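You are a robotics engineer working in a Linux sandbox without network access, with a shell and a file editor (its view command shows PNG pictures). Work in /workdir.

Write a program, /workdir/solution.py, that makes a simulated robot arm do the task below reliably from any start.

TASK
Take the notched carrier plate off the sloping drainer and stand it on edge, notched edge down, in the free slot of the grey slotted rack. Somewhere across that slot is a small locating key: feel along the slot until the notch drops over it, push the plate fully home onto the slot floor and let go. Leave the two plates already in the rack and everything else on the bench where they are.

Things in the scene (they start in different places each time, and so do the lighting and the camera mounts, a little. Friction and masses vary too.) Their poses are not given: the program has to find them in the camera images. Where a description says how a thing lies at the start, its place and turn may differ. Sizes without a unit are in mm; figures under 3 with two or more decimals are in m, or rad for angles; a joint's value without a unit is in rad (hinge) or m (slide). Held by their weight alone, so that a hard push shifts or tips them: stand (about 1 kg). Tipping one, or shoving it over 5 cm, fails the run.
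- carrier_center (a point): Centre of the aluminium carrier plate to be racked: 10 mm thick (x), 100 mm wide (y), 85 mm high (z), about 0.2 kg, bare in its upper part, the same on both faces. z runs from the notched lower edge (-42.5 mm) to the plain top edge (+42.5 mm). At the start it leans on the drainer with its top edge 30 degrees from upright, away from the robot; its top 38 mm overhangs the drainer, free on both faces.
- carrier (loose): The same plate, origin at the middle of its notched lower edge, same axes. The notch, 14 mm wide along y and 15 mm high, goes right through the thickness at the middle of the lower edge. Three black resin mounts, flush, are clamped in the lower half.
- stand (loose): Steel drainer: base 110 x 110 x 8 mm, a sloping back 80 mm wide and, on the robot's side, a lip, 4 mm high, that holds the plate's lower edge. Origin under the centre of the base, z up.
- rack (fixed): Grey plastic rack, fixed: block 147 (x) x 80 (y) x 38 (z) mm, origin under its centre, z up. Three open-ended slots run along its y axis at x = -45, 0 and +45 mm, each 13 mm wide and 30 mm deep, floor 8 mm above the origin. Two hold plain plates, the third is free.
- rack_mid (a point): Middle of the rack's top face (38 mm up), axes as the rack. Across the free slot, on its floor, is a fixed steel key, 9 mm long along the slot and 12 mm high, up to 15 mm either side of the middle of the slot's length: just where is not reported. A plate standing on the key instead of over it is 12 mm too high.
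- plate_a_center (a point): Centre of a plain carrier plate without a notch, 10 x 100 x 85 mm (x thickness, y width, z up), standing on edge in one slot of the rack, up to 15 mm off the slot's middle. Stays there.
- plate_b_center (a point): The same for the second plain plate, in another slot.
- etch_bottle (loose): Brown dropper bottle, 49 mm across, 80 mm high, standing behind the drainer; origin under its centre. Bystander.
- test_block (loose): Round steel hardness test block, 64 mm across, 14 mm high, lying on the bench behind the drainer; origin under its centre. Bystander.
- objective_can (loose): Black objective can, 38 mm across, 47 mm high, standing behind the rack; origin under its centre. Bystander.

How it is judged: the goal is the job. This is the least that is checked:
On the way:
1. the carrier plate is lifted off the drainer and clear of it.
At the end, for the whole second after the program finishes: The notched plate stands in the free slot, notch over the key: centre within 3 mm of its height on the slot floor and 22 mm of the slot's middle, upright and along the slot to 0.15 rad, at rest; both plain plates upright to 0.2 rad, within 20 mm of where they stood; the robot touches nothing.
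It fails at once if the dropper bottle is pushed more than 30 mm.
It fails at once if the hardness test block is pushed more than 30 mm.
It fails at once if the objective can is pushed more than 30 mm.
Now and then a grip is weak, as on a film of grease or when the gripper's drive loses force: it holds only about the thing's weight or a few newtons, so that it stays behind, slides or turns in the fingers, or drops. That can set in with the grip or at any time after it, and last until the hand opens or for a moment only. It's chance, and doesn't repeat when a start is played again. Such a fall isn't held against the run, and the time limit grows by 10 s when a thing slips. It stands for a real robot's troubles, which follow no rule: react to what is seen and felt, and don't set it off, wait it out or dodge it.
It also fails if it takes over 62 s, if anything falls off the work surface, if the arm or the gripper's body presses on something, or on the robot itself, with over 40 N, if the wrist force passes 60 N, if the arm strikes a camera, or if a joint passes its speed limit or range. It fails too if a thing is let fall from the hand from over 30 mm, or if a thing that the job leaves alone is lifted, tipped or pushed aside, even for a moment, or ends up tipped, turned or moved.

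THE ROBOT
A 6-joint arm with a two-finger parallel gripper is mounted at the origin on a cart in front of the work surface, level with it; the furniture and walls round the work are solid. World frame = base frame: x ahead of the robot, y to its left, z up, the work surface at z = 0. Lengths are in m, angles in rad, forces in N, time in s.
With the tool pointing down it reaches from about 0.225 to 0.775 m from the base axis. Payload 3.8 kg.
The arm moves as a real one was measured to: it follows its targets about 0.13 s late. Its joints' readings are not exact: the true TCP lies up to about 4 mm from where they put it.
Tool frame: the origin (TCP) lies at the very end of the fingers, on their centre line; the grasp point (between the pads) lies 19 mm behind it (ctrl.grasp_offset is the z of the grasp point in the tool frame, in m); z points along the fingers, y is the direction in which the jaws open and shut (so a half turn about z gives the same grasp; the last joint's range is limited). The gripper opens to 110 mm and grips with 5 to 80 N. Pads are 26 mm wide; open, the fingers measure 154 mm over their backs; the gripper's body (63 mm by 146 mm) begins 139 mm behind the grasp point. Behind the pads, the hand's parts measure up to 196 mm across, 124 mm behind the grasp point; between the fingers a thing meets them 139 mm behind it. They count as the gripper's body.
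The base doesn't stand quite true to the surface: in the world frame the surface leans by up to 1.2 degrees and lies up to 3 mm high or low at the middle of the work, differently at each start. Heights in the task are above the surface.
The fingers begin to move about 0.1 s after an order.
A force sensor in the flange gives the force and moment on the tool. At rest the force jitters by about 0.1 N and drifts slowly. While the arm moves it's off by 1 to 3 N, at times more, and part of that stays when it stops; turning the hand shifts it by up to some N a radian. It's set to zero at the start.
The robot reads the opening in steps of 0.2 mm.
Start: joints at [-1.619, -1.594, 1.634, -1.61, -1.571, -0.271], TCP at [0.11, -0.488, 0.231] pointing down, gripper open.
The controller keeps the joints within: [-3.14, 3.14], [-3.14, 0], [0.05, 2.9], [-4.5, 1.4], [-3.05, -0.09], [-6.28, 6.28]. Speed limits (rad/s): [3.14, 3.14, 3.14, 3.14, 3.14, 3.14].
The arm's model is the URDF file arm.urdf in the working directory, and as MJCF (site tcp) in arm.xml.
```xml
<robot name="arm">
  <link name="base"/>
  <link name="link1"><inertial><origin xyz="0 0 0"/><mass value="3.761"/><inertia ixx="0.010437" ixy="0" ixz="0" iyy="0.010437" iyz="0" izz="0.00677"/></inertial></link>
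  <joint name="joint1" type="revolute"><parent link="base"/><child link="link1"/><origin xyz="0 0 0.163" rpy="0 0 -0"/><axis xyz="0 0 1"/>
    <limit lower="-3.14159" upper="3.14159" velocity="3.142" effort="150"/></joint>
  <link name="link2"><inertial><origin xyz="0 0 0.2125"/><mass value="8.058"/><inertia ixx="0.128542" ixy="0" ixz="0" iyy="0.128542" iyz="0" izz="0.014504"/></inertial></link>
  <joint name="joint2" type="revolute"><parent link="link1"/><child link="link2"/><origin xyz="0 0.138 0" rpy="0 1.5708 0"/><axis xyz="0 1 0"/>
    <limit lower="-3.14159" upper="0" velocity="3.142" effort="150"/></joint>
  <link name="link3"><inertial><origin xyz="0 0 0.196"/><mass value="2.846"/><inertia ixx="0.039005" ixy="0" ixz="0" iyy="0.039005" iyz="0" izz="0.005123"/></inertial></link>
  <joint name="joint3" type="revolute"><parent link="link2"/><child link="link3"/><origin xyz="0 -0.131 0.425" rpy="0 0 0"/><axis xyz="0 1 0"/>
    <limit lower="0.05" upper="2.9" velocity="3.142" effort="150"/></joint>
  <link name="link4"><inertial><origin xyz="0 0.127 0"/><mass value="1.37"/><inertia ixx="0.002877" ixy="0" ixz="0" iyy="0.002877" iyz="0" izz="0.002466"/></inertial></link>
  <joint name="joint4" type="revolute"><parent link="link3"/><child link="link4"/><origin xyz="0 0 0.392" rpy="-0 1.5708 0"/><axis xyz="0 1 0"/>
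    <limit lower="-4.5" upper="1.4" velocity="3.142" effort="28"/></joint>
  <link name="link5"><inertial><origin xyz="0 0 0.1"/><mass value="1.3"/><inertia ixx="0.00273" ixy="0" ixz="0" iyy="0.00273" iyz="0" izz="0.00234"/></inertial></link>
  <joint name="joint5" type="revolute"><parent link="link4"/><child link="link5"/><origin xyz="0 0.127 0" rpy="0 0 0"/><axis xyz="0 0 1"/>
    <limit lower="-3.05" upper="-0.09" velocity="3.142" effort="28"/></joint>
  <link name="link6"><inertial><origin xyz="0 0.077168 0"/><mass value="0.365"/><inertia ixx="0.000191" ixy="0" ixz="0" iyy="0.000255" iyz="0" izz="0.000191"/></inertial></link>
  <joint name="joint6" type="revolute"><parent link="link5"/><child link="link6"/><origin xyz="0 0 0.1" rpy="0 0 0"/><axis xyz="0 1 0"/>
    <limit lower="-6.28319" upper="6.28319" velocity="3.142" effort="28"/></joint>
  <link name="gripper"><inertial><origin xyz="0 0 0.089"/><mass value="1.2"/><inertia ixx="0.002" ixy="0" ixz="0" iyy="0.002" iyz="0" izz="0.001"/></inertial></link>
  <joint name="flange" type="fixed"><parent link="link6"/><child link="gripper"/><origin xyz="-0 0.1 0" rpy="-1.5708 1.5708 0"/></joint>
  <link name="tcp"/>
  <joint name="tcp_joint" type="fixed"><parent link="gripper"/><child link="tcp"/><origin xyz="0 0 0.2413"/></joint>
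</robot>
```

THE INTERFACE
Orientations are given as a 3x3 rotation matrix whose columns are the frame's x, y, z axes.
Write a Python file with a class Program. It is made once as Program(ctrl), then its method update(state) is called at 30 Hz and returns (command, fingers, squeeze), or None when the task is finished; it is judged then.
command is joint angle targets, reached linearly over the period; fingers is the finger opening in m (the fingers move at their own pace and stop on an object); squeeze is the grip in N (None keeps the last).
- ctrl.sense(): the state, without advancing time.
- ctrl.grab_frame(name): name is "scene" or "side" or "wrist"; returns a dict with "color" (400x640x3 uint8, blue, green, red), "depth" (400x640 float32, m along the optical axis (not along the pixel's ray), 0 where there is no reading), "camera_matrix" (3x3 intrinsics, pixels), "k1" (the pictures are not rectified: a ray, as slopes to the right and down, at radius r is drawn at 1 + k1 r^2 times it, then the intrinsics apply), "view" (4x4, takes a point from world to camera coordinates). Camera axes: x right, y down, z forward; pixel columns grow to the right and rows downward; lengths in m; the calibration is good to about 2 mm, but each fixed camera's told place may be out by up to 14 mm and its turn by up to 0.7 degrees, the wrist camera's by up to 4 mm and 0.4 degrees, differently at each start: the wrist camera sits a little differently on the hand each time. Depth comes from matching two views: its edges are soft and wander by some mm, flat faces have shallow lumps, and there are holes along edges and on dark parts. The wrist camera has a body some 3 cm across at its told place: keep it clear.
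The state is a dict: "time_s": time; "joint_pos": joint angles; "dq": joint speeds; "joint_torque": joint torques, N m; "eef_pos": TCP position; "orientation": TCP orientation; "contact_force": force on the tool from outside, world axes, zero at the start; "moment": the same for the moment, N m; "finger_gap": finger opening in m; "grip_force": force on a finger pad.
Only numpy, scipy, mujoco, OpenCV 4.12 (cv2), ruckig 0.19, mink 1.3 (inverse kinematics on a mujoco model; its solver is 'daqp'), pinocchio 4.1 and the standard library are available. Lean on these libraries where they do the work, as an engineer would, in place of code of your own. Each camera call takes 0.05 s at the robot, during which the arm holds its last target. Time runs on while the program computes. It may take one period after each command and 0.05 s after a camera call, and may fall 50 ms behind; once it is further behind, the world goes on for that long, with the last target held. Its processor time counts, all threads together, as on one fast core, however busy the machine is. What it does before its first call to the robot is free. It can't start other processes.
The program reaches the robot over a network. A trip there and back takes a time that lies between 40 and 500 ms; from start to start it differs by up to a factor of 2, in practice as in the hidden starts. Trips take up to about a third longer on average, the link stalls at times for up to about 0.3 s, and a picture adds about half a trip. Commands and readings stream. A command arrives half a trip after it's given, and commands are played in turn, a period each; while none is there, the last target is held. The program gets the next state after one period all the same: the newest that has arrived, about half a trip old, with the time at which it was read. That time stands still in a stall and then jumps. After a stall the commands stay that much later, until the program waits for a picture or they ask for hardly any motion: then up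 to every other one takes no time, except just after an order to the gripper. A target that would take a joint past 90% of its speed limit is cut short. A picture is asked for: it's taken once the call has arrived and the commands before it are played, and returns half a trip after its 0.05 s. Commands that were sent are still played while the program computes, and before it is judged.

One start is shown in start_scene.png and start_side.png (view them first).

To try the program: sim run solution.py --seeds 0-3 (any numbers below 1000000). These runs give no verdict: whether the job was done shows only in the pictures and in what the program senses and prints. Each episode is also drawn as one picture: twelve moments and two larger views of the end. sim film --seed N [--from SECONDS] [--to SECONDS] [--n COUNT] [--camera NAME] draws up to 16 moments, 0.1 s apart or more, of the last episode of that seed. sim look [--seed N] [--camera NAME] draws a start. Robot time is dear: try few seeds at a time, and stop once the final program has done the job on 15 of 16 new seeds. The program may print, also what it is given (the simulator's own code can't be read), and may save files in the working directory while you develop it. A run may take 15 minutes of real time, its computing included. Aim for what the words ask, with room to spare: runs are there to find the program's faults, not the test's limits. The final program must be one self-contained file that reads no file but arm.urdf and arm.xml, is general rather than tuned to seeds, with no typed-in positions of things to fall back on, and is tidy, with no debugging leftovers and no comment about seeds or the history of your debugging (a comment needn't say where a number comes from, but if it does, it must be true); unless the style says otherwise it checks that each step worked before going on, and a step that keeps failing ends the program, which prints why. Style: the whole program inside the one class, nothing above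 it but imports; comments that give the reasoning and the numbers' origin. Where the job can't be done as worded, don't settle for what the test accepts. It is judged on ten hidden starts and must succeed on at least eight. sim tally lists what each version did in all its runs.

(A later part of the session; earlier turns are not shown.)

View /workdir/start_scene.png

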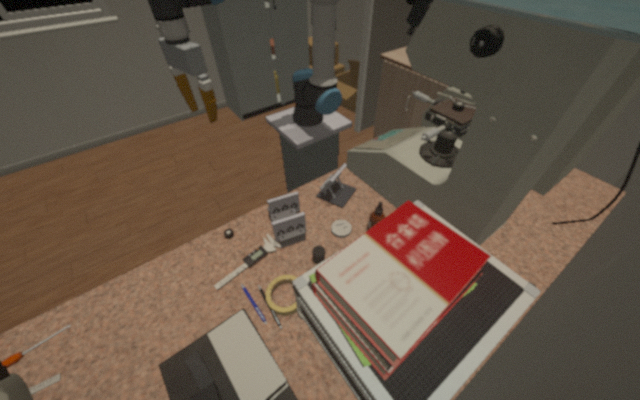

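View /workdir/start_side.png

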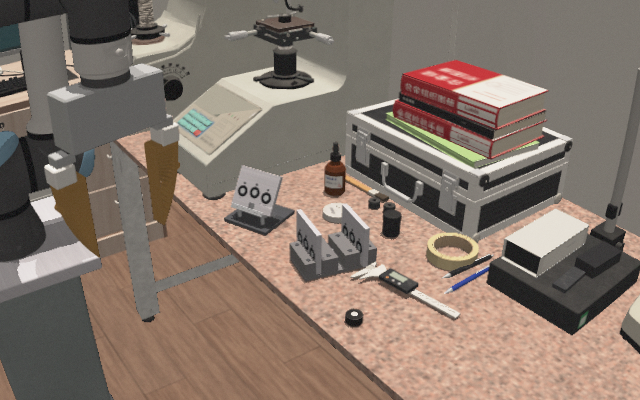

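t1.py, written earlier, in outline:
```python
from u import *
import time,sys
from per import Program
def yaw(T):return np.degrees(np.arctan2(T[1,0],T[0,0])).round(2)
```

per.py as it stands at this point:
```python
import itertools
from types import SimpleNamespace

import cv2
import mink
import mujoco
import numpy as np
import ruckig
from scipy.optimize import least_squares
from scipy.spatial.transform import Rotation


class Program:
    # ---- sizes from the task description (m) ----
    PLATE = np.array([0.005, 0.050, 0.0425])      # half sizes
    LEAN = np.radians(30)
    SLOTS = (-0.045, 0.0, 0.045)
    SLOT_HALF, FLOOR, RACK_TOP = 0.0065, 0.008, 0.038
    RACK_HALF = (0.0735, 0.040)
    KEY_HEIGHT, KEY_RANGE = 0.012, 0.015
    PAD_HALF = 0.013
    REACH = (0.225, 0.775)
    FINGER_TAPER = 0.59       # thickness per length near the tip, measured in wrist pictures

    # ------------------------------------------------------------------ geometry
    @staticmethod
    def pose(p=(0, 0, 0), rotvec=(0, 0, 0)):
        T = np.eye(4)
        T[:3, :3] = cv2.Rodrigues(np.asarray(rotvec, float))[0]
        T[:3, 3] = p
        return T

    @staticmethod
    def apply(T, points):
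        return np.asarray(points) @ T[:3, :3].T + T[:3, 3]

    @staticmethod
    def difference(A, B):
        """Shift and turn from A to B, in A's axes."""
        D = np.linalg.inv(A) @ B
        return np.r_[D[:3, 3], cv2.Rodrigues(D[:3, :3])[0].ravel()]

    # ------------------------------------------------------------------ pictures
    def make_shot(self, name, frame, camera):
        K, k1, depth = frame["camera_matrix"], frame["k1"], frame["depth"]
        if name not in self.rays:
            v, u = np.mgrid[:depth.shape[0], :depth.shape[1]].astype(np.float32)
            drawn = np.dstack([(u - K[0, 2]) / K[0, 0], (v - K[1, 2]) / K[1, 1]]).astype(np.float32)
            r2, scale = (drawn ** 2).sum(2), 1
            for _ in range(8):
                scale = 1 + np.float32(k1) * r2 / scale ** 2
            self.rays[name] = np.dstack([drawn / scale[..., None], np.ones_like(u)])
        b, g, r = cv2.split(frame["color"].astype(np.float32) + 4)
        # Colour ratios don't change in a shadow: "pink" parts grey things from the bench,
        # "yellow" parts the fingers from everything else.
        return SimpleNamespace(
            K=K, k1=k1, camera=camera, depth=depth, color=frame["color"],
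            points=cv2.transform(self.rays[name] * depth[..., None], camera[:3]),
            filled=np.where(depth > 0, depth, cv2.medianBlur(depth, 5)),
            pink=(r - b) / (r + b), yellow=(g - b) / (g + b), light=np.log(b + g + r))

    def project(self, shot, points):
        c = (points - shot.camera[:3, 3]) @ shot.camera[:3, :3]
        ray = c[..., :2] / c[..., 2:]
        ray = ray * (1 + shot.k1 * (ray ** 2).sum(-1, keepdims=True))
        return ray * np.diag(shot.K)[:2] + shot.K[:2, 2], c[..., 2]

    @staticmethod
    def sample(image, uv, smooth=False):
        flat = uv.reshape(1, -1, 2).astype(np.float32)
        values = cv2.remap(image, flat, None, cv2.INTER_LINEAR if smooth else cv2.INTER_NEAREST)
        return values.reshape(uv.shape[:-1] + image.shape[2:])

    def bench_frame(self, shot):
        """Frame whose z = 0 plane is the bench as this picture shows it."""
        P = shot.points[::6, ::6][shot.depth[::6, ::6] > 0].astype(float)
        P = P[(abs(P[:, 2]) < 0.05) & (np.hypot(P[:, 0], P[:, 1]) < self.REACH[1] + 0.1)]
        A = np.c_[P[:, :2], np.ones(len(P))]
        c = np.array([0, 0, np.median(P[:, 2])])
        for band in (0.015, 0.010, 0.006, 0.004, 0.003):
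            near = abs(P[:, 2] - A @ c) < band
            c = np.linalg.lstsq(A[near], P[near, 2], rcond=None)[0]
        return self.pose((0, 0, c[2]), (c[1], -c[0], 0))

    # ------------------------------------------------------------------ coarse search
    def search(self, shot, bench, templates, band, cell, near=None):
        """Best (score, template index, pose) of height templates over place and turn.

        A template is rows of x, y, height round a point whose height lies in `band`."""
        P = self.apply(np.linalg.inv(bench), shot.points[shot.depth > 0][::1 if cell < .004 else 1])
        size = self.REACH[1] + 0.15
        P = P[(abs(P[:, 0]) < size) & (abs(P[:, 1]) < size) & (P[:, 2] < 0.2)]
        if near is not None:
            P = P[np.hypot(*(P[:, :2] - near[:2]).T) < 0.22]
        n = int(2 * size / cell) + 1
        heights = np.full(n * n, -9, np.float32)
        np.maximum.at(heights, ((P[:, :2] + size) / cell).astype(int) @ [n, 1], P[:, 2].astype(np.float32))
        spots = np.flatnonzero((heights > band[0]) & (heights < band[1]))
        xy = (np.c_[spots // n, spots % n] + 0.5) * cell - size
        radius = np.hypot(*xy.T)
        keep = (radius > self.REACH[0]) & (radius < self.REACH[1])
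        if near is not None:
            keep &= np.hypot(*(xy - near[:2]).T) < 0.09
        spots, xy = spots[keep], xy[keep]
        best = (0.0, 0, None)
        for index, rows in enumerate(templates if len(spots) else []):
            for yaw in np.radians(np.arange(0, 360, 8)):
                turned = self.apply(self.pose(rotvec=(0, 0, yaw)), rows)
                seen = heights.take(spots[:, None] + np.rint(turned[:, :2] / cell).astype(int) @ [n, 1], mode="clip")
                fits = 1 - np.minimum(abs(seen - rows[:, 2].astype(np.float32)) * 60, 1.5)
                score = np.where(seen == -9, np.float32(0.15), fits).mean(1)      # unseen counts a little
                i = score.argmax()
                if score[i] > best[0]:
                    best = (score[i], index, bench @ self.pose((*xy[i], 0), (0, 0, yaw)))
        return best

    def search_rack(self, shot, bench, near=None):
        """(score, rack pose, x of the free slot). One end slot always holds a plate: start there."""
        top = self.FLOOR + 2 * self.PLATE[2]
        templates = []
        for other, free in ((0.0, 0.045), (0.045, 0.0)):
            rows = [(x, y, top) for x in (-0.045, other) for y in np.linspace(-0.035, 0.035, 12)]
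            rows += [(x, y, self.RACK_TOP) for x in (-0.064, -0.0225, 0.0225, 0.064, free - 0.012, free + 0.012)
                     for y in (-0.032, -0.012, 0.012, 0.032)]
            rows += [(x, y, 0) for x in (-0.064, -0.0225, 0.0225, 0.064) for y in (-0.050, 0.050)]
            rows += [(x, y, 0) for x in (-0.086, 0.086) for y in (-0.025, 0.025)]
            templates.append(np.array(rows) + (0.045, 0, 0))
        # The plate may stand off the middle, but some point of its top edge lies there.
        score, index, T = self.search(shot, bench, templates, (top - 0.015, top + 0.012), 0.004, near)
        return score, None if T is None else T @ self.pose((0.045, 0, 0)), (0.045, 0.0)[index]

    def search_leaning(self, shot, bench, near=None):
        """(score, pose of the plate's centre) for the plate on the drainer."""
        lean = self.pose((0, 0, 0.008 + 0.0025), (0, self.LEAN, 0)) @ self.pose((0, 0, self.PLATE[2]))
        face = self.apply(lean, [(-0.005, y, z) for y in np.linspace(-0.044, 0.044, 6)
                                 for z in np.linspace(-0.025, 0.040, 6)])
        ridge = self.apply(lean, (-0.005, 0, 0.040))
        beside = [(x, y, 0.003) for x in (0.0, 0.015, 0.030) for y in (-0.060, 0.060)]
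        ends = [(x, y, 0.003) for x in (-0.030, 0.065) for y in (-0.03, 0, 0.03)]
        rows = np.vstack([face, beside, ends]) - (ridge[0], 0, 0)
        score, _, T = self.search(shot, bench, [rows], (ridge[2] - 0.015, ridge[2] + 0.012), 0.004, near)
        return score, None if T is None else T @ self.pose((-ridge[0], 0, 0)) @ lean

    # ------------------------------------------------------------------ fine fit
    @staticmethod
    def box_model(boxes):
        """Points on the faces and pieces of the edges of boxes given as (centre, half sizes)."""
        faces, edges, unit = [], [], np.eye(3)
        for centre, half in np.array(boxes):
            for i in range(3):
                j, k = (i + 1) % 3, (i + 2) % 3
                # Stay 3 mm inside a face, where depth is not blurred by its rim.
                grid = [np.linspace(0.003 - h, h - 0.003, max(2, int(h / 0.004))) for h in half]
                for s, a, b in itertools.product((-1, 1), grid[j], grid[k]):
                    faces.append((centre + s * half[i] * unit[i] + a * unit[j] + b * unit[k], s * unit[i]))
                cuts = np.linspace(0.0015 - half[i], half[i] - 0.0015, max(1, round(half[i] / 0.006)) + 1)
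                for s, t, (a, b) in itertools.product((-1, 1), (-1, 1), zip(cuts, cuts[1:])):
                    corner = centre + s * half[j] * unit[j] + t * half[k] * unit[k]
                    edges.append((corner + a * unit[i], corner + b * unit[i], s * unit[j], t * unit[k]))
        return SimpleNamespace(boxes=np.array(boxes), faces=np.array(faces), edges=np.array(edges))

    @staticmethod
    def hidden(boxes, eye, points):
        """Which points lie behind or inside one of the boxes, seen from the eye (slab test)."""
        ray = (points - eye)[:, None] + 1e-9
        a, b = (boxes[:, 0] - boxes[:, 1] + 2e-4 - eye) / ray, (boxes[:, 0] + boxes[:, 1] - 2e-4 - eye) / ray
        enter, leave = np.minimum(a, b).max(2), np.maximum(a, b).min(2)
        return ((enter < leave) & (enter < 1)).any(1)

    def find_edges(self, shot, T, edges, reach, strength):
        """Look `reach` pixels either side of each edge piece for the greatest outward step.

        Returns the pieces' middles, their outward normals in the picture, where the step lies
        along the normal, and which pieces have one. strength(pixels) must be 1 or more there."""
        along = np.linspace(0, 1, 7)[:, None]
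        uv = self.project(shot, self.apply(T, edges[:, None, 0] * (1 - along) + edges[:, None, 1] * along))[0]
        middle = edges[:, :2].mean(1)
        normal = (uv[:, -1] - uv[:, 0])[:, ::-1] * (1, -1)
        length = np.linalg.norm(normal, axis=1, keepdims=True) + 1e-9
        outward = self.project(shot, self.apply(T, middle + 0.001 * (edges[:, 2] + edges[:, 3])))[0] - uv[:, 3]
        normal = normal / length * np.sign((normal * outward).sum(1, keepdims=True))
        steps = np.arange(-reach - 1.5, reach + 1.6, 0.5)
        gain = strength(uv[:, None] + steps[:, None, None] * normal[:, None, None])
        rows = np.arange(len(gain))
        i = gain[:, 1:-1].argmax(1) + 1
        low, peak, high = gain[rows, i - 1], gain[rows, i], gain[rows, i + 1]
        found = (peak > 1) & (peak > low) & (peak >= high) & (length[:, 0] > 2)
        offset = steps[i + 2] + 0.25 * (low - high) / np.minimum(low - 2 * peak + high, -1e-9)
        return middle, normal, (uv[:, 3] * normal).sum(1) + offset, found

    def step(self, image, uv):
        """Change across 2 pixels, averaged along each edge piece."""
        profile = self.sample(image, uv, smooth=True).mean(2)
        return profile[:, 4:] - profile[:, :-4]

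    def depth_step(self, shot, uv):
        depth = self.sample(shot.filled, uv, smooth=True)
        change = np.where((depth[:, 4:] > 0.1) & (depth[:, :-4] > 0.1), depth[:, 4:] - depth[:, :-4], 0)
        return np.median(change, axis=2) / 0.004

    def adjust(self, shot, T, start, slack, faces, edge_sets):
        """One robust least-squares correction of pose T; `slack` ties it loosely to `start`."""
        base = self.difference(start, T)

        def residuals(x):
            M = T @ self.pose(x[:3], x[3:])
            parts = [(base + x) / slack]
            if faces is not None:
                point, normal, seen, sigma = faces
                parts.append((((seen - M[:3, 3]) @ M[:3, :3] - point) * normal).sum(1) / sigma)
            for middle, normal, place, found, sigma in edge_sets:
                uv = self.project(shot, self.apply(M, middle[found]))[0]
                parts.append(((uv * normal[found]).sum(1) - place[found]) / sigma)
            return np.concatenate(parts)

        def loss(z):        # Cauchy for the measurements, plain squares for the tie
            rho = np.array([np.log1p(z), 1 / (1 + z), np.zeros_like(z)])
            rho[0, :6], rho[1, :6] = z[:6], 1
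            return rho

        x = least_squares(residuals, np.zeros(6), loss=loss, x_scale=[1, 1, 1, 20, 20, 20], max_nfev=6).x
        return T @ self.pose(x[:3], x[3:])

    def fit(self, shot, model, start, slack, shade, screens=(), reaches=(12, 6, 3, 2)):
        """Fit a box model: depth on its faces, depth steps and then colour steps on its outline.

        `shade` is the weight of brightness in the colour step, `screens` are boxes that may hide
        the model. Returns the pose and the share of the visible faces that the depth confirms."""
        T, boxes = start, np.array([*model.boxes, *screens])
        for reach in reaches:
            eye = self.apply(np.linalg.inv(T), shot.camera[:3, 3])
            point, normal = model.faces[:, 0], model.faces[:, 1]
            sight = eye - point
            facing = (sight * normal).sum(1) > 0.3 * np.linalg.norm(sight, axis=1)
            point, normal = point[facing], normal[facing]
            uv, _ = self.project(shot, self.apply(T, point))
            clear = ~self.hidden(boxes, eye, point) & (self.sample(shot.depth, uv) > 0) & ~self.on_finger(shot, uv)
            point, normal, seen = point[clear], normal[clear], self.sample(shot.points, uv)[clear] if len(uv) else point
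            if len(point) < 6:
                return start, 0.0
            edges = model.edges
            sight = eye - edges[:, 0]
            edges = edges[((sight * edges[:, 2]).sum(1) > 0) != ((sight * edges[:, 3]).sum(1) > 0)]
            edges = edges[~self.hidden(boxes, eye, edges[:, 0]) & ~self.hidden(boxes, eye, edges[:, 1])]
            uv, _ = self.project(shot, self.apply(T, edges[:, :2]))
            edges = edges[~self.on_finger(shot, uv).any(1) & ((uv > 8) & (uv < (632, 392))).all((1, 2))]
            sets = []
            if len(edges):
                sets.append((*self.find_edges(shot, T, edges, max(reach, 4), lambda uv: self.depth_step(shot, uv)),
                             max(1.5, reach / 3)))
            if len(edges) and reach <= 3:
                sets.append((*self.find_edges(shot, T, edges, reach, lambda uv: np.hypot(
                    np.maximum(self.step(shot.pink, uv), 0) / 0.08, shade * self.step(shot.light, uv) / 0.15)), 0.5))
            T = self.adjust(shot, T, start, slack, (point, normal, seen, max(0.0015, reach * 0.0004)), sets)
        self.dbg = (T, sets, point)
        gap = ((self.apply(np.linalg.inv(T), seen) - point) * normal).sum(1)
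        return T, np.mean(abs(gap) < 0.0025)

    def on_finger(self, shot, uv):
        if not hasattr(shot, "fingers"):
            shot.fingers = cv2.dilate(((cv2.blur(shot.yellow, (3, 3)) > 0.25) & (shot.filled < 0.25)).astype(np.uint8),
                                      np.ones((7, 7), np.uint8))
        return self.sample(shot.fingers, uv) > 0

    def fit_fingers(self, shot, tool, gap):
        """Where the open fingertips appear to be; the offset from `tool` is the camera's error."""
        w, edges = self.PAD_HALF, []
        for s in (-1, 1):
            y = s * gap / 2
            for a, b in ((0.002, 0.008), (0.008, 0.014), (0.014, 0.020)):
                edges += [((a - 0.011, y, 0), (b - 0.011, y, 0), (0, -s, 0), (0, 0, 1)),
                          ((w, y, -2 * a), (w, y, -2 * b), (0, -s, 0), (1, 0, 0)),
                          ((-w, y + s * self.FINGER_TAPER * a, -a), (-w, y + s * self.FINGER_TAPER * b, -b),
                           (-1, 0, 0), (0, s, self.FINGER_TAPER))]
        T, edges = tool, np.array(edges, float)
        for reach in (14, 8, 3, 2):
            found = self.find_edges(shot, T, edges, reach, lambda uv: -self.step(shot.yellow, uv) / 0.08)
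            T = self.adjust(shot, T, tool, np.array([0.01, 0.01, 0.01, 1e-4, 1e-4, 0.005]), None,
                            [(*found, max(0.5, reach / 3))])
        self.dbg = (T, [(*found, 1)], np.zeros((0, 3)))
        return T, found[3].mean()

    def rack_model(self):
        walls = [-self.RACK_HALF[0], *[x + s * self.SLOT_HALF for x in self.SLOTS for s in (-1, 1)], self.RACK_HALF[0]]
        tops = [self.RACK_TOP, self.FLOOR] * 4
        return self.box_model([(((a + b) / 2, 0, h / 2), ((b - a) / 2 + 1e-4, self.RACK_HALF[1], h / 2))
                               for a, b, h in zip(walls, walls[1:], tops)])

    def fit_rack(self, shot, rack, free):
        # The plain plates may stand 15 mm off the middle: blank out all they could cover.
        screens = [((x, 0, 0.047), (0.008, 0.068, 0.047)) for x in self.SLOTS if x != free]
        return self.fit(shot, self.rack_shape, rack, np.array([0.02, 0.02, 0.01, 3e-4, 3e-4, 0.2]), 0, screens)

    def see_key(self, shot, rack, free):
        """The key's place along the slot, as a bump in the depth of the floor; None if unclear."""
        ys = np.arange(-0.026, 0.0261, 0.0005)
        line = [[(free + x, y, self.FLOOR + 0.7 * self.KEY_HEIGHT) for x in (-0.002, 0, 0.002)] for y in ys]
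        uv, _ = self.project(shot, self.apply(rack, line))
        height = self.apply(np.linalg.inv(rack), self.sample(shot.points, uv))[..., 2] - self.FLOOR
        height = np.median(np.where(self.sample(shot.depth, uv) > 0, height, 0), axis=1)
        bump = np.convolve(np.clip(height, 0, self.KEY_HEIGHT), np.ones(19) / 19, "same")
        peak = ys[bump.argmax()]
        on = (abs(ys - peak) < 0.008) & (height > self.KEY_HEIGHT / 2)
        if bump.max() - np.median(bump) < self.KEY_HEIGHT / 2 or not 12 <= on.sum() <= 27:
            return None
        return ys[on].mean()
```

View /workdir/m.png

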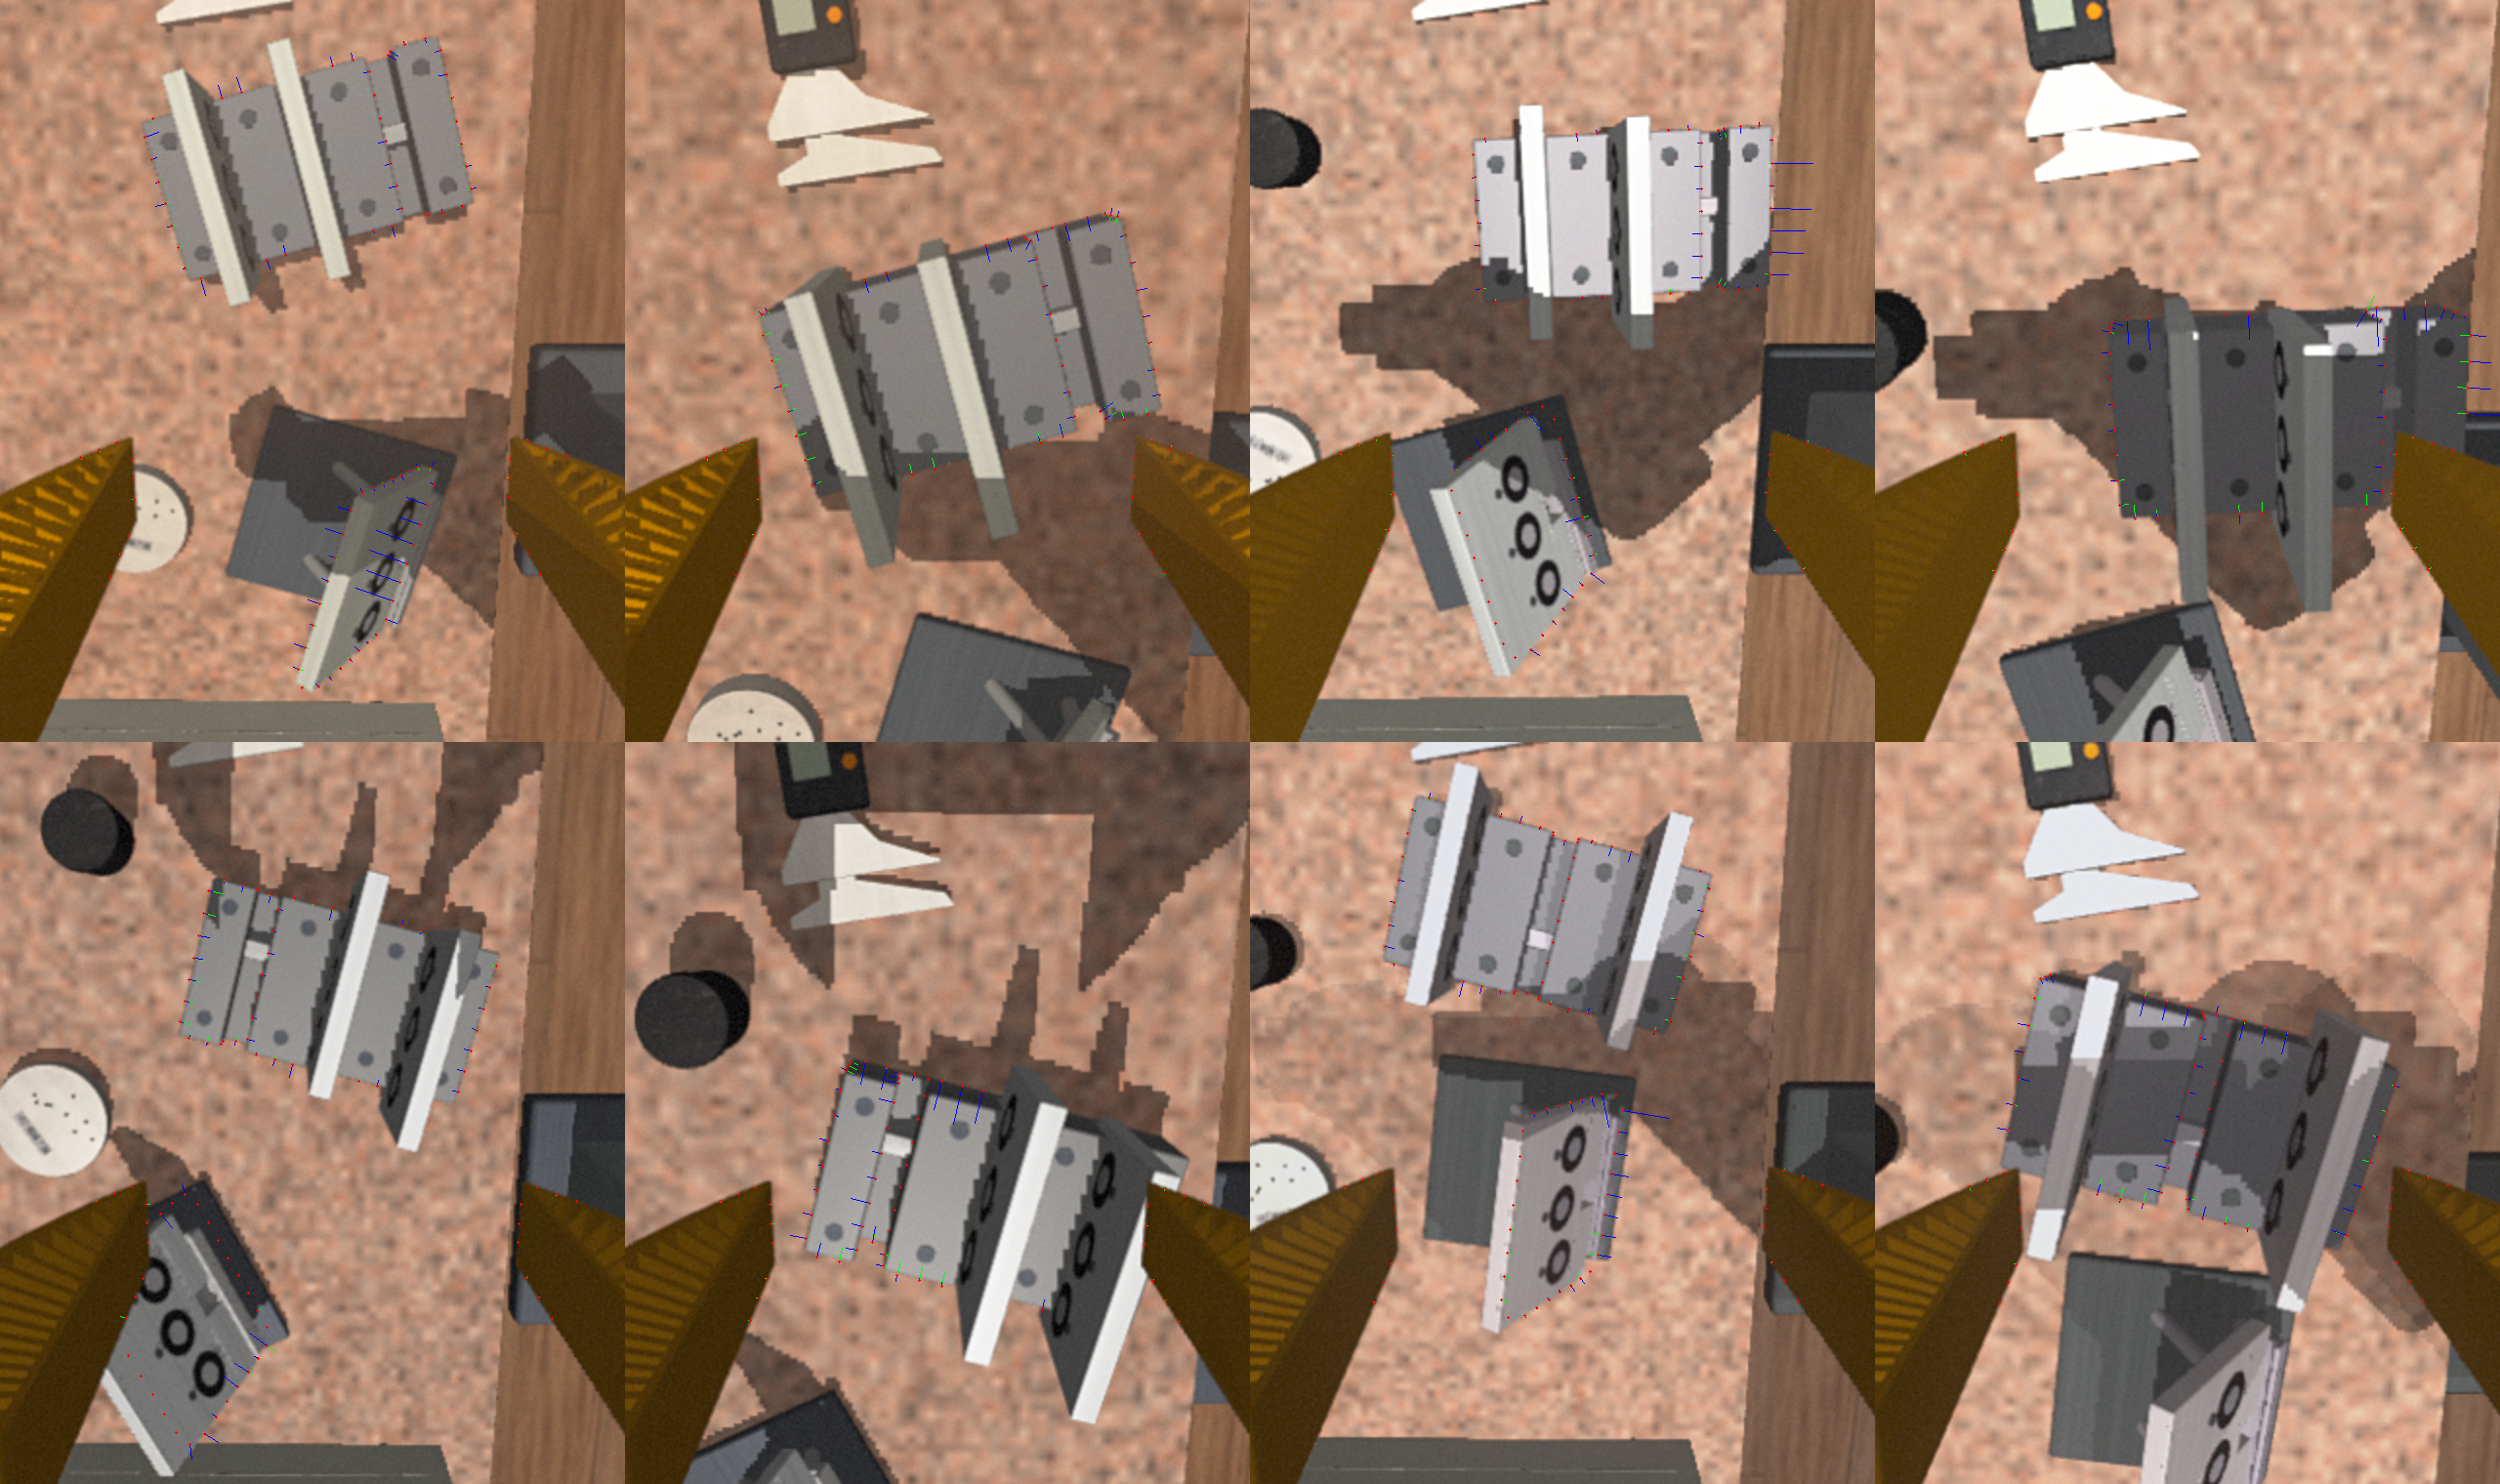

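```bash
cd /workdir; cat > v4.py <<'E'
from t1 import *
ims=[]
for i,c,yw in ((0,(.4674,-.2216),-16.4),(3,(.4988,-.275),-7.9),(4,(.447,-.259),-13),(1,(.5188,-.2376),15.6)):
    o=pickle.load(open(f'd/a{i}.pkl','rb'));im=np.zeros((560,720,3),np.uint8)
    for z in range(0,140,10): cv2.line(im,(0,540-z*4),(720,540-z*4),(50,50,50),1)
    for x in range(0,720,40): cv2.line(im,(x,0),(x,560),(50,50,50),1)
    for f,col in zip(o['w'],((0,255,0),(0,0,255),(255,255,0))):
        s=p.make_shot('wrist',f,np.linalg.inv(f['view']));b=p.bench_frame(s)
        P=p.apply(np.linalg.inv(b@p.pose((*c,0),(0,0,np.radians(yw)))),s.points[s.depth>0]);P=P[(abs(P[:,1])<.036)&(abs(P[:,0])<.089)&(P[:,2]<.125)&(P[:,2]>-.004)]
        im[(540-P[:,2]*4000).astype(int),(360+P[:,0]*4000).astype(int)]=col
    ims.append(im)
cv2.imwrite('m.png',np.vstack([np.hstack(ims[:2]),np.hstack(ims[2:])]))
im=[cv2.resize(cv2.imread(f'pics/look_{i}.png')[150:260,190:340],None,fx=4,fy=4,interpolation=cv2.INTER_CUBIC) for i in (1,5,6)]
cv2.imwrite('m2.png',np.hstack(im))
E
python v4.py
```

View /workdir/m.png

View /workdir/m2.png

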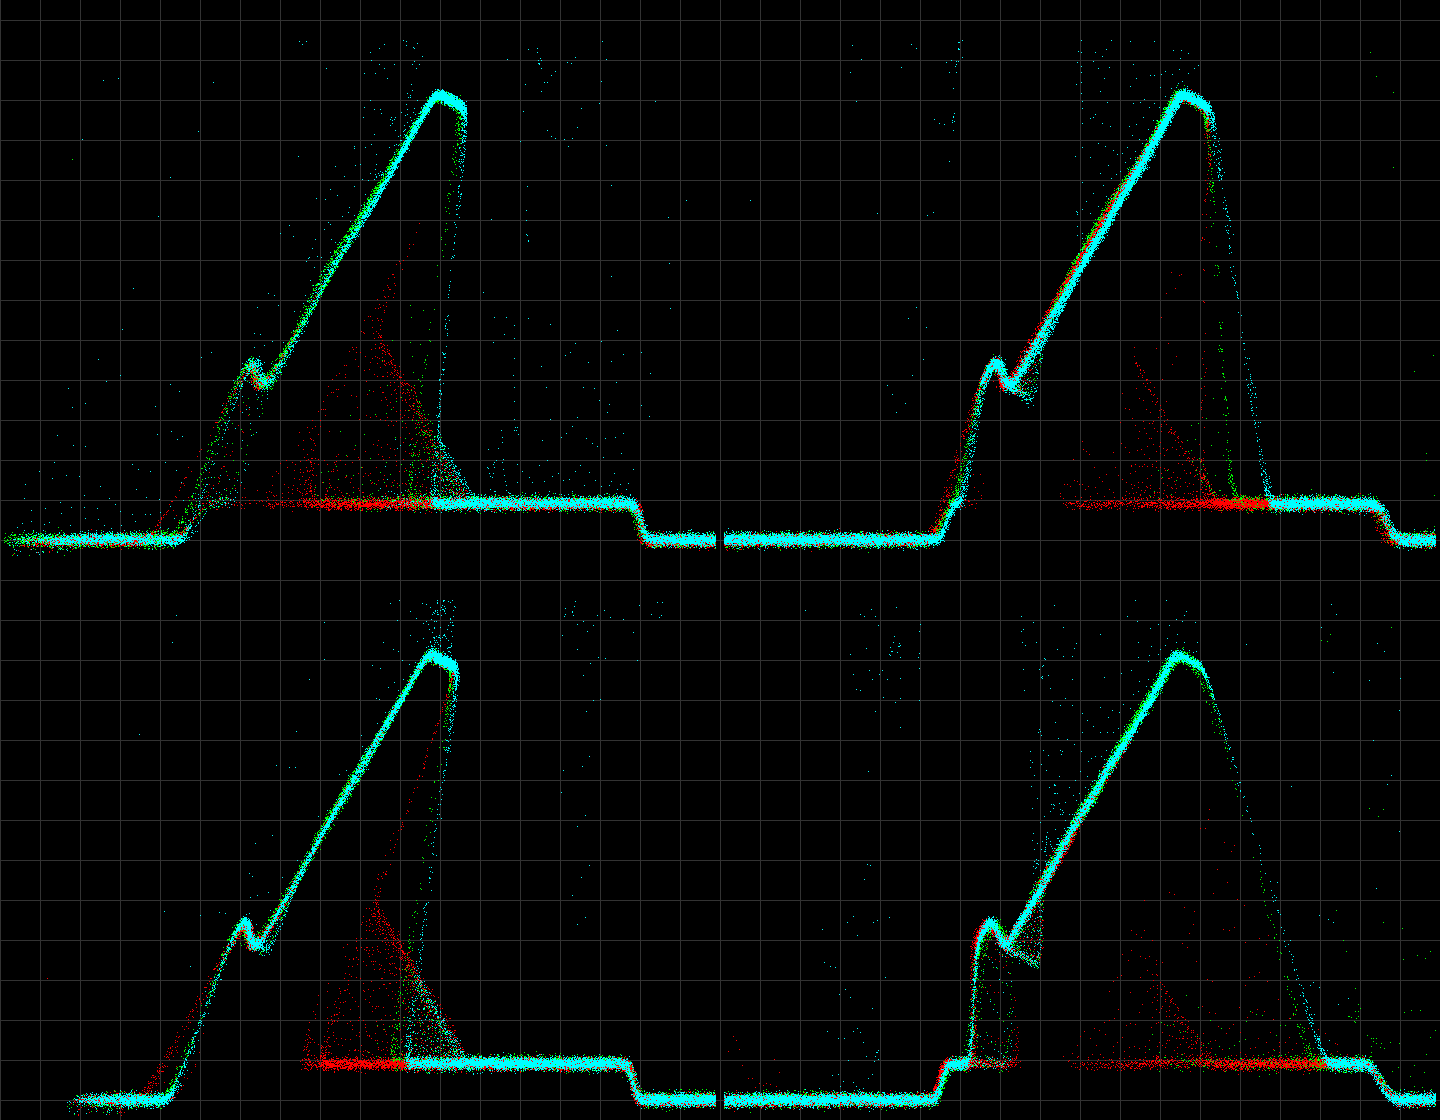

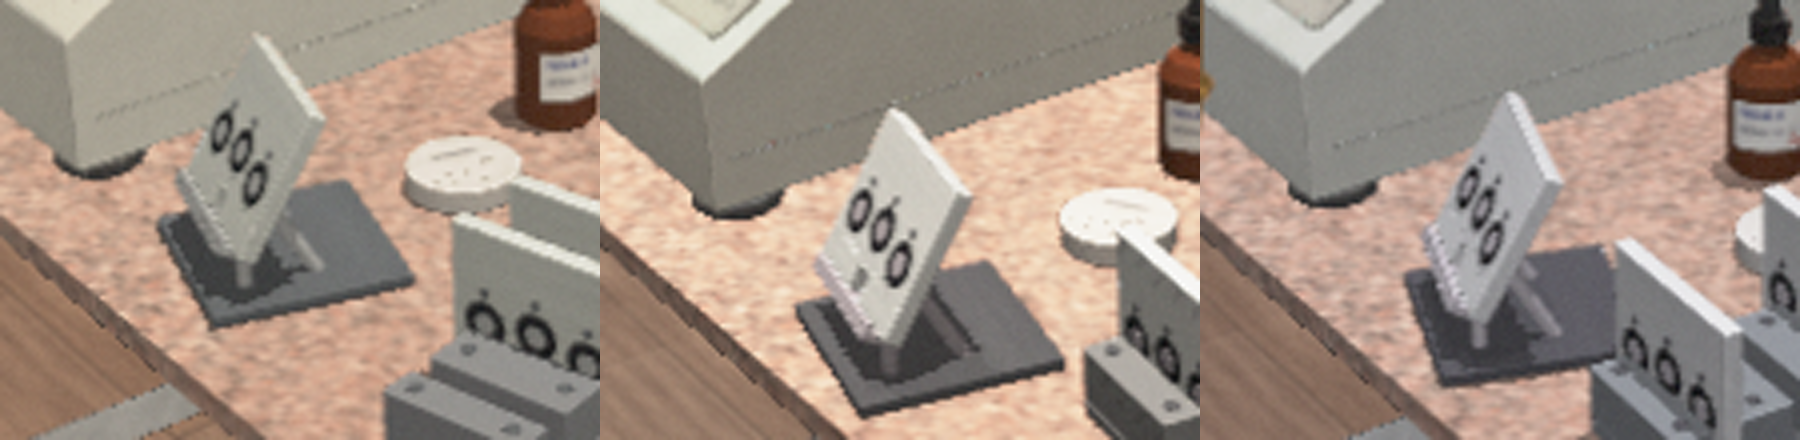

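```bash
cd /workdir; python - <<'E'
s=open('per.py').read()
s=s.replace('''self.pose((0, 0, 0.008 + 0.0025), (0, self.LEAN, 0)) @ self.pose((0, 0, self.PLATE[2]))''','''self.pose((0, 0, self.LEANING_HEIGHT), (0, self.LEAN, 0))''')
s=s.replace('''for x in (0.0, 0.015, 0.030) for y in (-0.060, 0.060)]''','''for x in (-0.020, 0.0, 0.020) for y in (-0.060, 0.060)]''')
s=s.replace('''for x in (-0.030, 0.065) for y''','''for x in (-0.045, 0.045) for y''')
s=s.replace('''    FINGER_TAPER = 0.59 ''','''    LEANING_HEIGHT = 0.072
    FINGER_TAPER = 0.59 ''')
s=s.replace("[::1 if cell < .004 else 1]","")
s=s.replace('''pink=(r - b) / (r + b), yellow=(g - b) / (g + b), light=np.log(b + g + r))''','''pink=r - b, yellow=(g - b) / (g + b), blue=b, light=(b + g + r) / 3)''')
s=s.replace('''lambda uv: np.hypot(
                    np.maximum(self.step(shot.pink, uv), 0) / 0.08, shade * self.step(shot.light, uv) / 0.15)), 0.5))''','''lambda uv: np.hypot(
                    np.maximum(self.step(shot.pink, uv), 0) / 12, shade * self.step(shot.light, uv) / 12)), 0.5))''')
s=s.replace("-self.step(shot.yellow, uv) / 0.08)","-self.step(shot.yellow, uv) / 0.08 if reach > 2 else self.step(shot.blue, uv) / 8)")
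open('per.py','w').write(s)
E
OMP_NUM_THREADS=1 OPENBLAS_NUM_THREADS=1 python t1.py
cat > mot.py <<'E'

    # ------------------------------------------------------------------ motion
    def __init__(self, ctrl):
        cv2.setNumThreads(1)
        self.ctrl, self.rays = ctrl, {}
        self.rack_shape = self.rack_model()
        self.plate_shape = self.box_model([((0, 0, 0), self.PLATE)])
        self.arm = mink.Configuration(mujoco.MjModel.from_xml_path("arm.xml"))
        self.task = mink.FrameTask("tcp", "site", position_cost=1.0, orientation_cost=0.3)
        self.limits = [mink.ConfigurationLimit(self.arm.model)]
        self.mount_error = np.eye(4)
        self.opening, self.squeeze = 0.110, 50
        self.steps = self.run()

    def update(self, state):
        self.state = state
        return next(self.steps, None)

    def tool(self, state=None):
        state = state or self.state
        T = self.pose(state["eef_pos"])
        T[:3, :3] = state["orientation"]
        return T

    def solve(self, T, q, rounds=3):
        self.arm.update(q)
        self.task.set_target(mink.SE3.from_matrix(T))
        for _ in range(rounds):
            self.arm.integrate_inplace(mink.solve_ik(self.arm, [self.task], 1.0, "daqp", 1e-6, limits=self.limits), 1.0)
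        return self.arm.q

    def command(self, T):
        self.target, self.q = T, self.solve(T, self.q)
        return self.q, self.opening, self.squeeze

    def hold(self, seconds):
        for _ in range(round(seconds * 30)):
            yield self.q, self.opening, self.squeeze

    def settle(self):
        for _ in range(60):
            if abs(self.state["joint_pos"] - self.q).max() < 4e-4 and abs(self.state["dq"]).max() < 0.01:
                return
            yield self.q, self.opening, self.squeeze

    def move(self, goal, speed=0.35):
        start = self.target
        turn = self.difference(start, goal)[3:]
        length = max(np.linalg.norm(goal[:3, 3] - start[:3, 3]), 0.3 * np.linalg.norm(turn), 1e-5)
        wish, path = ruckig.InputParameter(1), ruckig.Trajectory(1)
        wish.target_position, wish.max_velocity, wish.max_acceleration, wish.max_jerk = [length], [speed], [1.0], [6.0]
        ruckig.Ruckig(1).calculate(wish, path)
        for t in np.arange(1, path.duration * 30 + 1) / 30:
            s = path.at_time(min(t, path.duration))[0][0] / length
            T = start @ self.pose(rotvec=s * turn)
            T[:3, 3] += s * (goal[:3, 3] - start[:3, 3])
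            yield self.command(T)

    def look(self):
        yield from self.settle()
        frame = self.ctrl.grab_frame("wrist")
        tool = self.tool()
        shot = self.make_shot("wrist", frame, tool @ self.mount_error @ np.linalg.inv(tool) @ np.linalg.inv(frame["view"]))
        shot.tool, shot.frame = tool, frame
        return shot

    FLIP = np.array([[0, 1, 0, 0], [1, 0, 0, 0], [0, 0, -1, 0], [0, 0, 0, 1.0]])

    def run(self):
        self.q, self.target = self.state["joint_pos"], self.tool()
        frame = self.ctrl.grab_frame("side")
        side = self.make_shot("side", frame, np.linalg.inv(frame["view"]))
        bench = self.bench_frame(side)
        _, rack, free = self.search_rack(side, bench)
        _, plate = self.search_leaning(side, bench)
        for height in (0.15, 0.135):
            if rack[:2, 0] @ rack[:2, 3] < 0:
                rack, free = rack @ self.pose(rotvec=(0, 0, np.pi)), -free
            yield from self.move(rack @ self.pose((free - 0.011, 0.055, height)) @ self.FLIP)
            shot = yield from self.look()
            F, q = self.fit_fingers(shot, shot.tool, self.state["finger_gap"])
            self.mount_error = np.linalg.inv(F) @ shot.tool @ self.mount_error
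            shot = self.make_shot("wrist", shot.frame, shot.tool @ np.linalg.inv(F) @ shot.camera)
            _, rack, free = self.search_rack(shot, self.bench_frame(shot), rack[:3, 3])
            if rack[:2, 0] @ rack[:2, 3] < 0:
                rack, free = rack @ self.pose(rotvec=(0, 0, np.pi)), -free
            rack, q = self.fit_rack(shot, rack, free)
            key = self.see_key(shot, rack, free)
            print("rack", self.difference(np.eye(4), rack), q, free, key, self.difference(np.eye(4), self.mount_error))
        yield from self.move(self.pose((0, 0, 0.02)) @ self.target)
        yield from self.move(plate @ self.pose(rotvec=(0, -self.LEAN, 0)) @ self.pose((-0.03, -0.03, 0.09)) @ self.FLIP)
        shot = yield from self.look()
        _, plate = self.search_leaning(shot, self.bench_frame(shot), plate[:3, 3])
        plate, q = self.fit(shot, self.plate_shape, plate, np.array([.02, .02, .02, .05, .05, .2]), 1)
        print("plate", self.difference(np.eye(4), plate), q)
        roll = np.radians(15)
        grasp = self.pose((0, 0.019 * np.sin(roll), 0.0425 - 0.035 + 0.013 * np.sin(roll)), (roll, 0, 0)) @ self.FLIP
        self.opening = 0.04
        yield from self.move(plate @ self.pose((0, 0, 0.05)) @ grasp)
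        shot = yield from self.look()
        p2, q = self.fit(shot, self.plate_shape, plate, np.array([.002, .002, .002, .005, .005, .01]), 1, reaches=(4, 3, 2))
        print("again", self.difference(plate, p2), q)
        plate = p2
        yield from self.move(plate @ grasp, 0.1)
        yield from self.settle()
        self.opening = 0
        yield from self.hold(1.0)
        print("gap", self.state["finger_gap"], self.state["grip_force"], self.state["contact_force"])
        grip = np.linalg.inv(grasp)
        yield from self.move(plate @ self.pose((-0.002, 0, 0.03)) @ grasp, 0.1)
        shot = yield from self.look()
        p2, q = self.fit(shot, self.plate_shape, shot.tool @ grip, np.array([.001, .02, .02, .2, .005, .005]), 1)
        print("held", self.difference(shot.tool @ grip, p2), q)
        yield from self.move(self.pose((0, 0, 0.05)) @ self.target)
        over = lambda h, y=key + 0.0: rack @ self.pose((free, y, h + 0.0425)) @ grasp
        yield from self.move(over(0.11))
        yield from self.move(over(0.045), 0.15)
        shot = yield from self.look()
        p2, q = self.fit(shot, self.plate_shape, shot.tool @ grip, np.array([.001, .02, .02, .2, .005, .005]), 1)
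        print("held", self.difference(shot.tool @ grip, p2), q)
        r2, q = self.fit_rack(shot, rack, free)
        print("rack", self.difference(rack, r2), q)
        zero = self.state["contact_force"]
        h = 0.045
        while h > 0.003 and np.linalg.norm(self.state["contact_force"] - zero) < 8:
            h -= (0.015 if h > 0.012 else 0.004) / 30
            yield self.command(over(h))
        yield from self.hold(0.6)
        print("down", h, self.state["contact_force"] - zero)
        shot = yield from self.look()
        p2, q = self.fit(shot, self.plate_shape, shot.tool @ grip, np.array([.001, .02, .02, .2, .005, .005]), 1)
        print("held", self.difference(shot.tool @ grip, p2), q)
        self.opening = 0.022
        yield from self.hold(0.7)
        yield from self.move(self.pose((0, 0, 0.06)) @ self.target, 0.15)
        self.opening = 0.11
        yield from self.hold(0.7)
        shot = yield from self.look()
E
cat > dev.py <<'E'


import pickle, time
np.set_printoptions(precision=4, suppress=True, linewidth=170)
Base = Program
class Program(Base):
    def __init__(self, ctrl):
        self.rec = {'frames': [], 'log': []}
        outer = self
        class C:
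            grasp_offset = ctrl.grasp_offset
            def sense(s): return ctrl.sense()
            def grab_frame(s, n):
                f = ctrl.grab_frame(n); outer.rec['frames'].append((n, f, outer.state, outer.mount_error.copy())); return f
        super().__init__(C())
    def update(self, state):
        r = super().update(state)
        self.rec['log'].append((state, self.target.copy(), self.opening))
        if r is None:
            self.rec['vars'] = {k: v for k, v in self.__dict__.items() if isinstance(v, (np.ndarray, float))}
            n = 'd/r%d.pkl' % (time.time() * 1000 % 1e8); print(n)
            pickle.dump(self.rec, open('/workdir/' + n, 'wb'))
        return r
E
cat per.py mot.py dev.py > run1.py; sim run run1.py --seeds 1,4 || sim run run1.py --seeds 1
```

```text
--- 0
side 0.62 [ 0.5009 -0.4364 -0.0049] -168.0 0.045 | 0.66 [ 0.4713 -0.2346  0.0675] -16.21 0.07
scene 0.62 [ 0.5106 -0.4263 -0.0066] -160.0 0.045 | 0.31 [ 0.6967 -0.1918  0.0645] 32.48 0.04
fing [ 1.56  1.95 -0.4  -0.   -0.   -1.06] 1.0 0.02
 rack 0.81 [ 0.5026 -0.4224 -0.0021] -160.0 0.045 -> [ 499.5 -422.6   -1. ] -164.67 [ 0.02   -0.0029] 0.96 above 1.0 0.003250000000000028 0.05 0.02
 plate 0.79 [ 0.4673 -0.2189  0.0712] -16.09 [ 0.4674 -0.222   0.0728] -16.41 [-0.4941 -0.0026  0.8694] 0.975
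fing [ 1.59  1.99 -0.18 -0.   -0.   -1.84] 1.0 0.01
 rack 0.69 [ 0.4969 -0.4243 -0.0012] -168.0 0.045 -> [ 499.5 -422.7   -0.3] -164.51 [ 0.0197 -0.0037] 0.97 above 1.0 0.0022500000000000267 0.04 0.02
--- 1
side 0.67 [ 0.48   -0.3981 -0.0136] -176.0 0.045 | 0.54 [ 0.5316 -0.2409  0.0592] 7.79 0.05
scene 0.59 [ 0.476  -0.3982 -0.0147] -176.0 0.045 | 0.25 [ 0.6807 -0.1828  0.0625] 47.51 0.03
fing [-0.16 -0.69 -1.26 -0.   -0.   -0.88] 1.0 0.01
 rack 0.86 [ 0.4681 -0.3942 -0.0071] -176.0 0.045 -> [ 470.3 -395.3   -6.4] -177.24 [-0.0181 -0.0101] 0.97 above 0.7 0.0015000000000000258 0.04 0.02
 plate 0.75 [ 0.5246 -0.2401  0.0675] 16.15 [ 0.5259 -0.2353  0.0719] 15.91 [-0.4969 -0.0069  0.8678] 0.918918918918919
fing [-0.15 -0.68 -1.3  -0.   -0.   -0.87] 1.0 0.01
 rack 0.7 [ 0.4681 -0.4022 -0.0068] -176.0 0.045 -> [ 470.2 -395.4   -5.6] -177.61 [-0.0183 -0.0101] 0.94 above 1.1 None 0.04 0.02
--- 2
side 0.63 [ 0.4963 -0.3674  0.0045] -16.0 0.045 | 0.58 [ 0.5819 -0.1911  0.0817] 24.57 0.05
scene 0.6 [ 0.4923 -0.3633 -0.0074] -16.0 0.045 | 0.42 [ 0.5705 -0.1911  0.0692] 24.7 0.04
fing [ 2.86 -1.63  0.97  0.   -0.    3.45] 1.0 0.01
 rack 0.84 [ 0.4882 -0.3713 -0.0018] -16.0 0.045 -> [ 489.2 -380.1   -1.3] -13.94 [ 0.0039 -0.0163] 0.93 above 0.6 -0.011249999999999986 0.04 0.02
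 plate 0.56 [ 0.567  -0.1985  0.0727] 24.55 [ 0.576  -0.208   0.0717] 27.44 [-0.4995 -0.0066  0.8663] 0.908256880733945
fing [ 2.79 -1.62  0.65  0.   -0.    4.33] 1.0 0.01
 rack 0.63 [ 0.4922 -0.3793 -0.0024] -16.0 0.045 -> [ 489.5 -380.3   -1.4] -13.63 [ 0.0039 -0.016 ] 0.96 above 0.9 -0.010249999999999985 0.04 0.02
--- 3
side 0.65 [ 0.5009 -0.4216 -0.0027] 168.0 0.0 | 0.6 [ 0.5027 -0.2811  0.07  ] -7.92 0.04
scene 0.61 [ 0.5049 -0.4217  0.0127] 168.0 0.0 | 0.31 [ 0.5353 -0.4224  0.0841] -16.3 0.03
fing [-0.82 -0.87  3.55 -0.   -0.   -2.55] 1.0 0.01
 rack 0.82 [ 0.5082 -0.4154  0.0013] -16.0 0.0 -> [ 508.9 -414.2    2.6] -14.45 [ 0.015  -0.0009] 0.96 above 1.3 0.012250000000000035 0.04 0.02
 plate 0.79 [ 0.5065 -0.2729  0.0735] -8.04 [ 0.5072 -0.276   0.0721] -7.59 [-0.4978  0.0017  0.8673] 0.9440559440559441
fing [-0.79 -0.85  3.59 -0.   -0.   -2.47] 1.0 0.01
 rack 0.75 [ 0.5082 -0.4074  0.0019] -16.0 0.0 -> [ 509.  -414.4    2.8] -13.9 [ 0.0148 -0.001 ] 0.93 above 0.9 0.011250000000000036 0.04 0.02
--- 4
side 0.67 [ 0.5416 -0.4212  0.0087] -8.0 0.0 | 0.67 [ 0.4416 -0.2645  0.0843] -15.13 0.05
scene 0.63 [ 0.5601 -0.4318 -0.0012] 176.0 0.0 | 0.36 [ 0.4579 -0.2657  0.0736] -7.58 0.03
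fing [-2.48 -1.41  4.43 -0.    0.   -1.43] 1.0 0.01
 rack 0.83 [ 0.5561 -0.4118 -0.0032] 176.0 0.0 -> [ 551.9 -414.6   -2.3] 172.37 [ 0.0054 -0.0188] 0.91 above 1.0 0.013750000000000036 0.04 0.02
 plate 0.81 [ 0.4463 -0.26    0.0722] -15.44 [ 0.4469 -0.2595  0.0726] -13.45 [-0.5089 -0.0152  0.8607] 1.0
fing [-2.84 -1.81  2.02  0.   -0.    3.24] 1.0 0.01
 rack 0.65 [ 0.5561 -0.4198 -0.0054] 176.0 0.0 -> [ 553.1 -413.8   -4.4] 172.47 [ 0.0054 -0.0193] 0.94 above 0.9 0.013750000000000035 0.04 0.02
--- 5
side 0.63 [ 0.518  -0.399   0.0074] 0.0 0.0 | 0.71 [ 0.4711 -0.233   0.0805] -23.93 0.04
scene 0.65 [ 0.5161 -0.4038  0.0041] 176.0 0.0 | 0.34 [ 0.4706 -0.2471  0.0776] -15.88 0.04
fing [ 0.35 -1.82 -1.83 -0.   -0.   -2.87] 1.0 0.01
 rack 0.84 [ 0.504  -0.4078  0.0013] 176.0 0.0 -> [ 507.2 -405.9    2.3] 175.52 [ 0.0169 -0.0077] 0.98 above 0.9 -0.005749999999999981 0.04 0.02
 plate 0.76 [ 0.4558 -0.2491  0.0754] -23.99 [ 0.4567 -0.2492  0.0721] -21.41 [-0.4957 -0.002   0.8685] 1.0
fing [ 0.22 -1.91 -2.51 -0.   -0.   -1.52] 1.0 0.01
 rack 0.71 [ 0.504  -0.3998  0.0012] 176.0 0.0 -> [ 507.7 -405.8    2. ] 175.75 [ 0.0165 -0.0082] 0.96 above 1.0 -0.00524999999999998 0.04 0.02
seed 1: ran (22.33 s, 0.05 s of it while the program computed)
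  peaks (forces smoothed over 0.04 s; joint_speed as a share of its limit): {'wrist_N': 15.37, 'joint_speed': 0.45}
  printed:
    rack [ 0.4991 -0.4229 -0.0006  0.006   0.0203  0.2676] 0.96 -0.045 -0.002249999999999977 [-0.0016 -0.002   0.0002  0.      0.      0.0015]
    rack [ 0.4995 -0.4229 -0.0003  0.0062  0.0197  0.2663] 0.9797979797979798 -0.045 -0.002999999999999978 [-0.0016 -0.002   0.0001  0.      0.      0.0019]
    plate [ 0.4694 -0.2228  0.0715  0.0723  0.5304 -0.2714] 0.9790209790209791
    again [-0.001   0.0005  0.0004  0.0002  0.0063 -0.0001] 0.9736842105263158
    gap 0.00792 49.99983767911999 [-1.4544 -2.454  -3.7145]
    held [ 0.0002 -0.0005  0.0007  0.0012 -0.0002 -0.0022] 1.0
    held [ 0.0002 -0.0006  0.0004 -0.0067 -0.0016  0.0001] 0.9705882352941176
    rack [0.0002 0.0007 0.0008 0.     0.     0.0005] 0.765625
    down 0.00706666666666666 [-3.0434  3.6328 16.4554]
    held [ 0.0001 -0.0003  0.0004 -0.0021  0.0022  0.0003] 1.0
    d/r17912207.pkl
seed 4: ran (22.26 s, 0.05 s of it while the program computed)
  peaks (forces smoothed over 0.04 s; joint_speed as a share of its limit): {'wrist_N': 12.9, 'joint_speed': 0.52}
  printed:
    rack [ 0.5092 -0.4147  0.0026 -0.001   0.0143 -0.2498] 0.9831932773109243 -0.0 0.011250000000000034 [ 0.0008  0.0008 -0.0036  0.      0.      0.0025]
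    rack [ 0.5093 -0.4148  0.0027 -0.0013  0.0144 -0.2526] 0.9747899159663865 0.0 0.011000000000000034 [ 0.0008  0.0008 -0.0036  0.      0.      0.0032]
    plate [ 0.5085 -0.2764  0.0736  0.0328  0.5335 -0.126 ] 0.9791666666666666
    again [-0.0015 -0.0001  0.001   0.0013  0.0073  0.0064] 0.9722222222222222
    gap 0.00792 49.994061396299806 [1.9601 0.8878 0.9988]
    held [ 0.     -0.0002  0.0002  0.0069  0.0024  0.004 ] 1.0
    held [ 0.     -0.0002  0.0001  0.0017  0.0014  0.0043] 1.0
    rack [-0.0001  0.0009  0.0004 -0.     -0.      0.0033] 0.808695652173913
    down 0.0074666666666666605 [-3.3466  1.9144 14.3382]
    held [-0.0001 -0.0002  0.0001 -0.0027  0.0063  0.0036] 1.0
    d/r17912446.pkl
seed 1 drawn, picture: /workdir/pics/film_9_1.png
seed 4 drawn, picture: /workdir/pics/film_9_4.png
2 run
```

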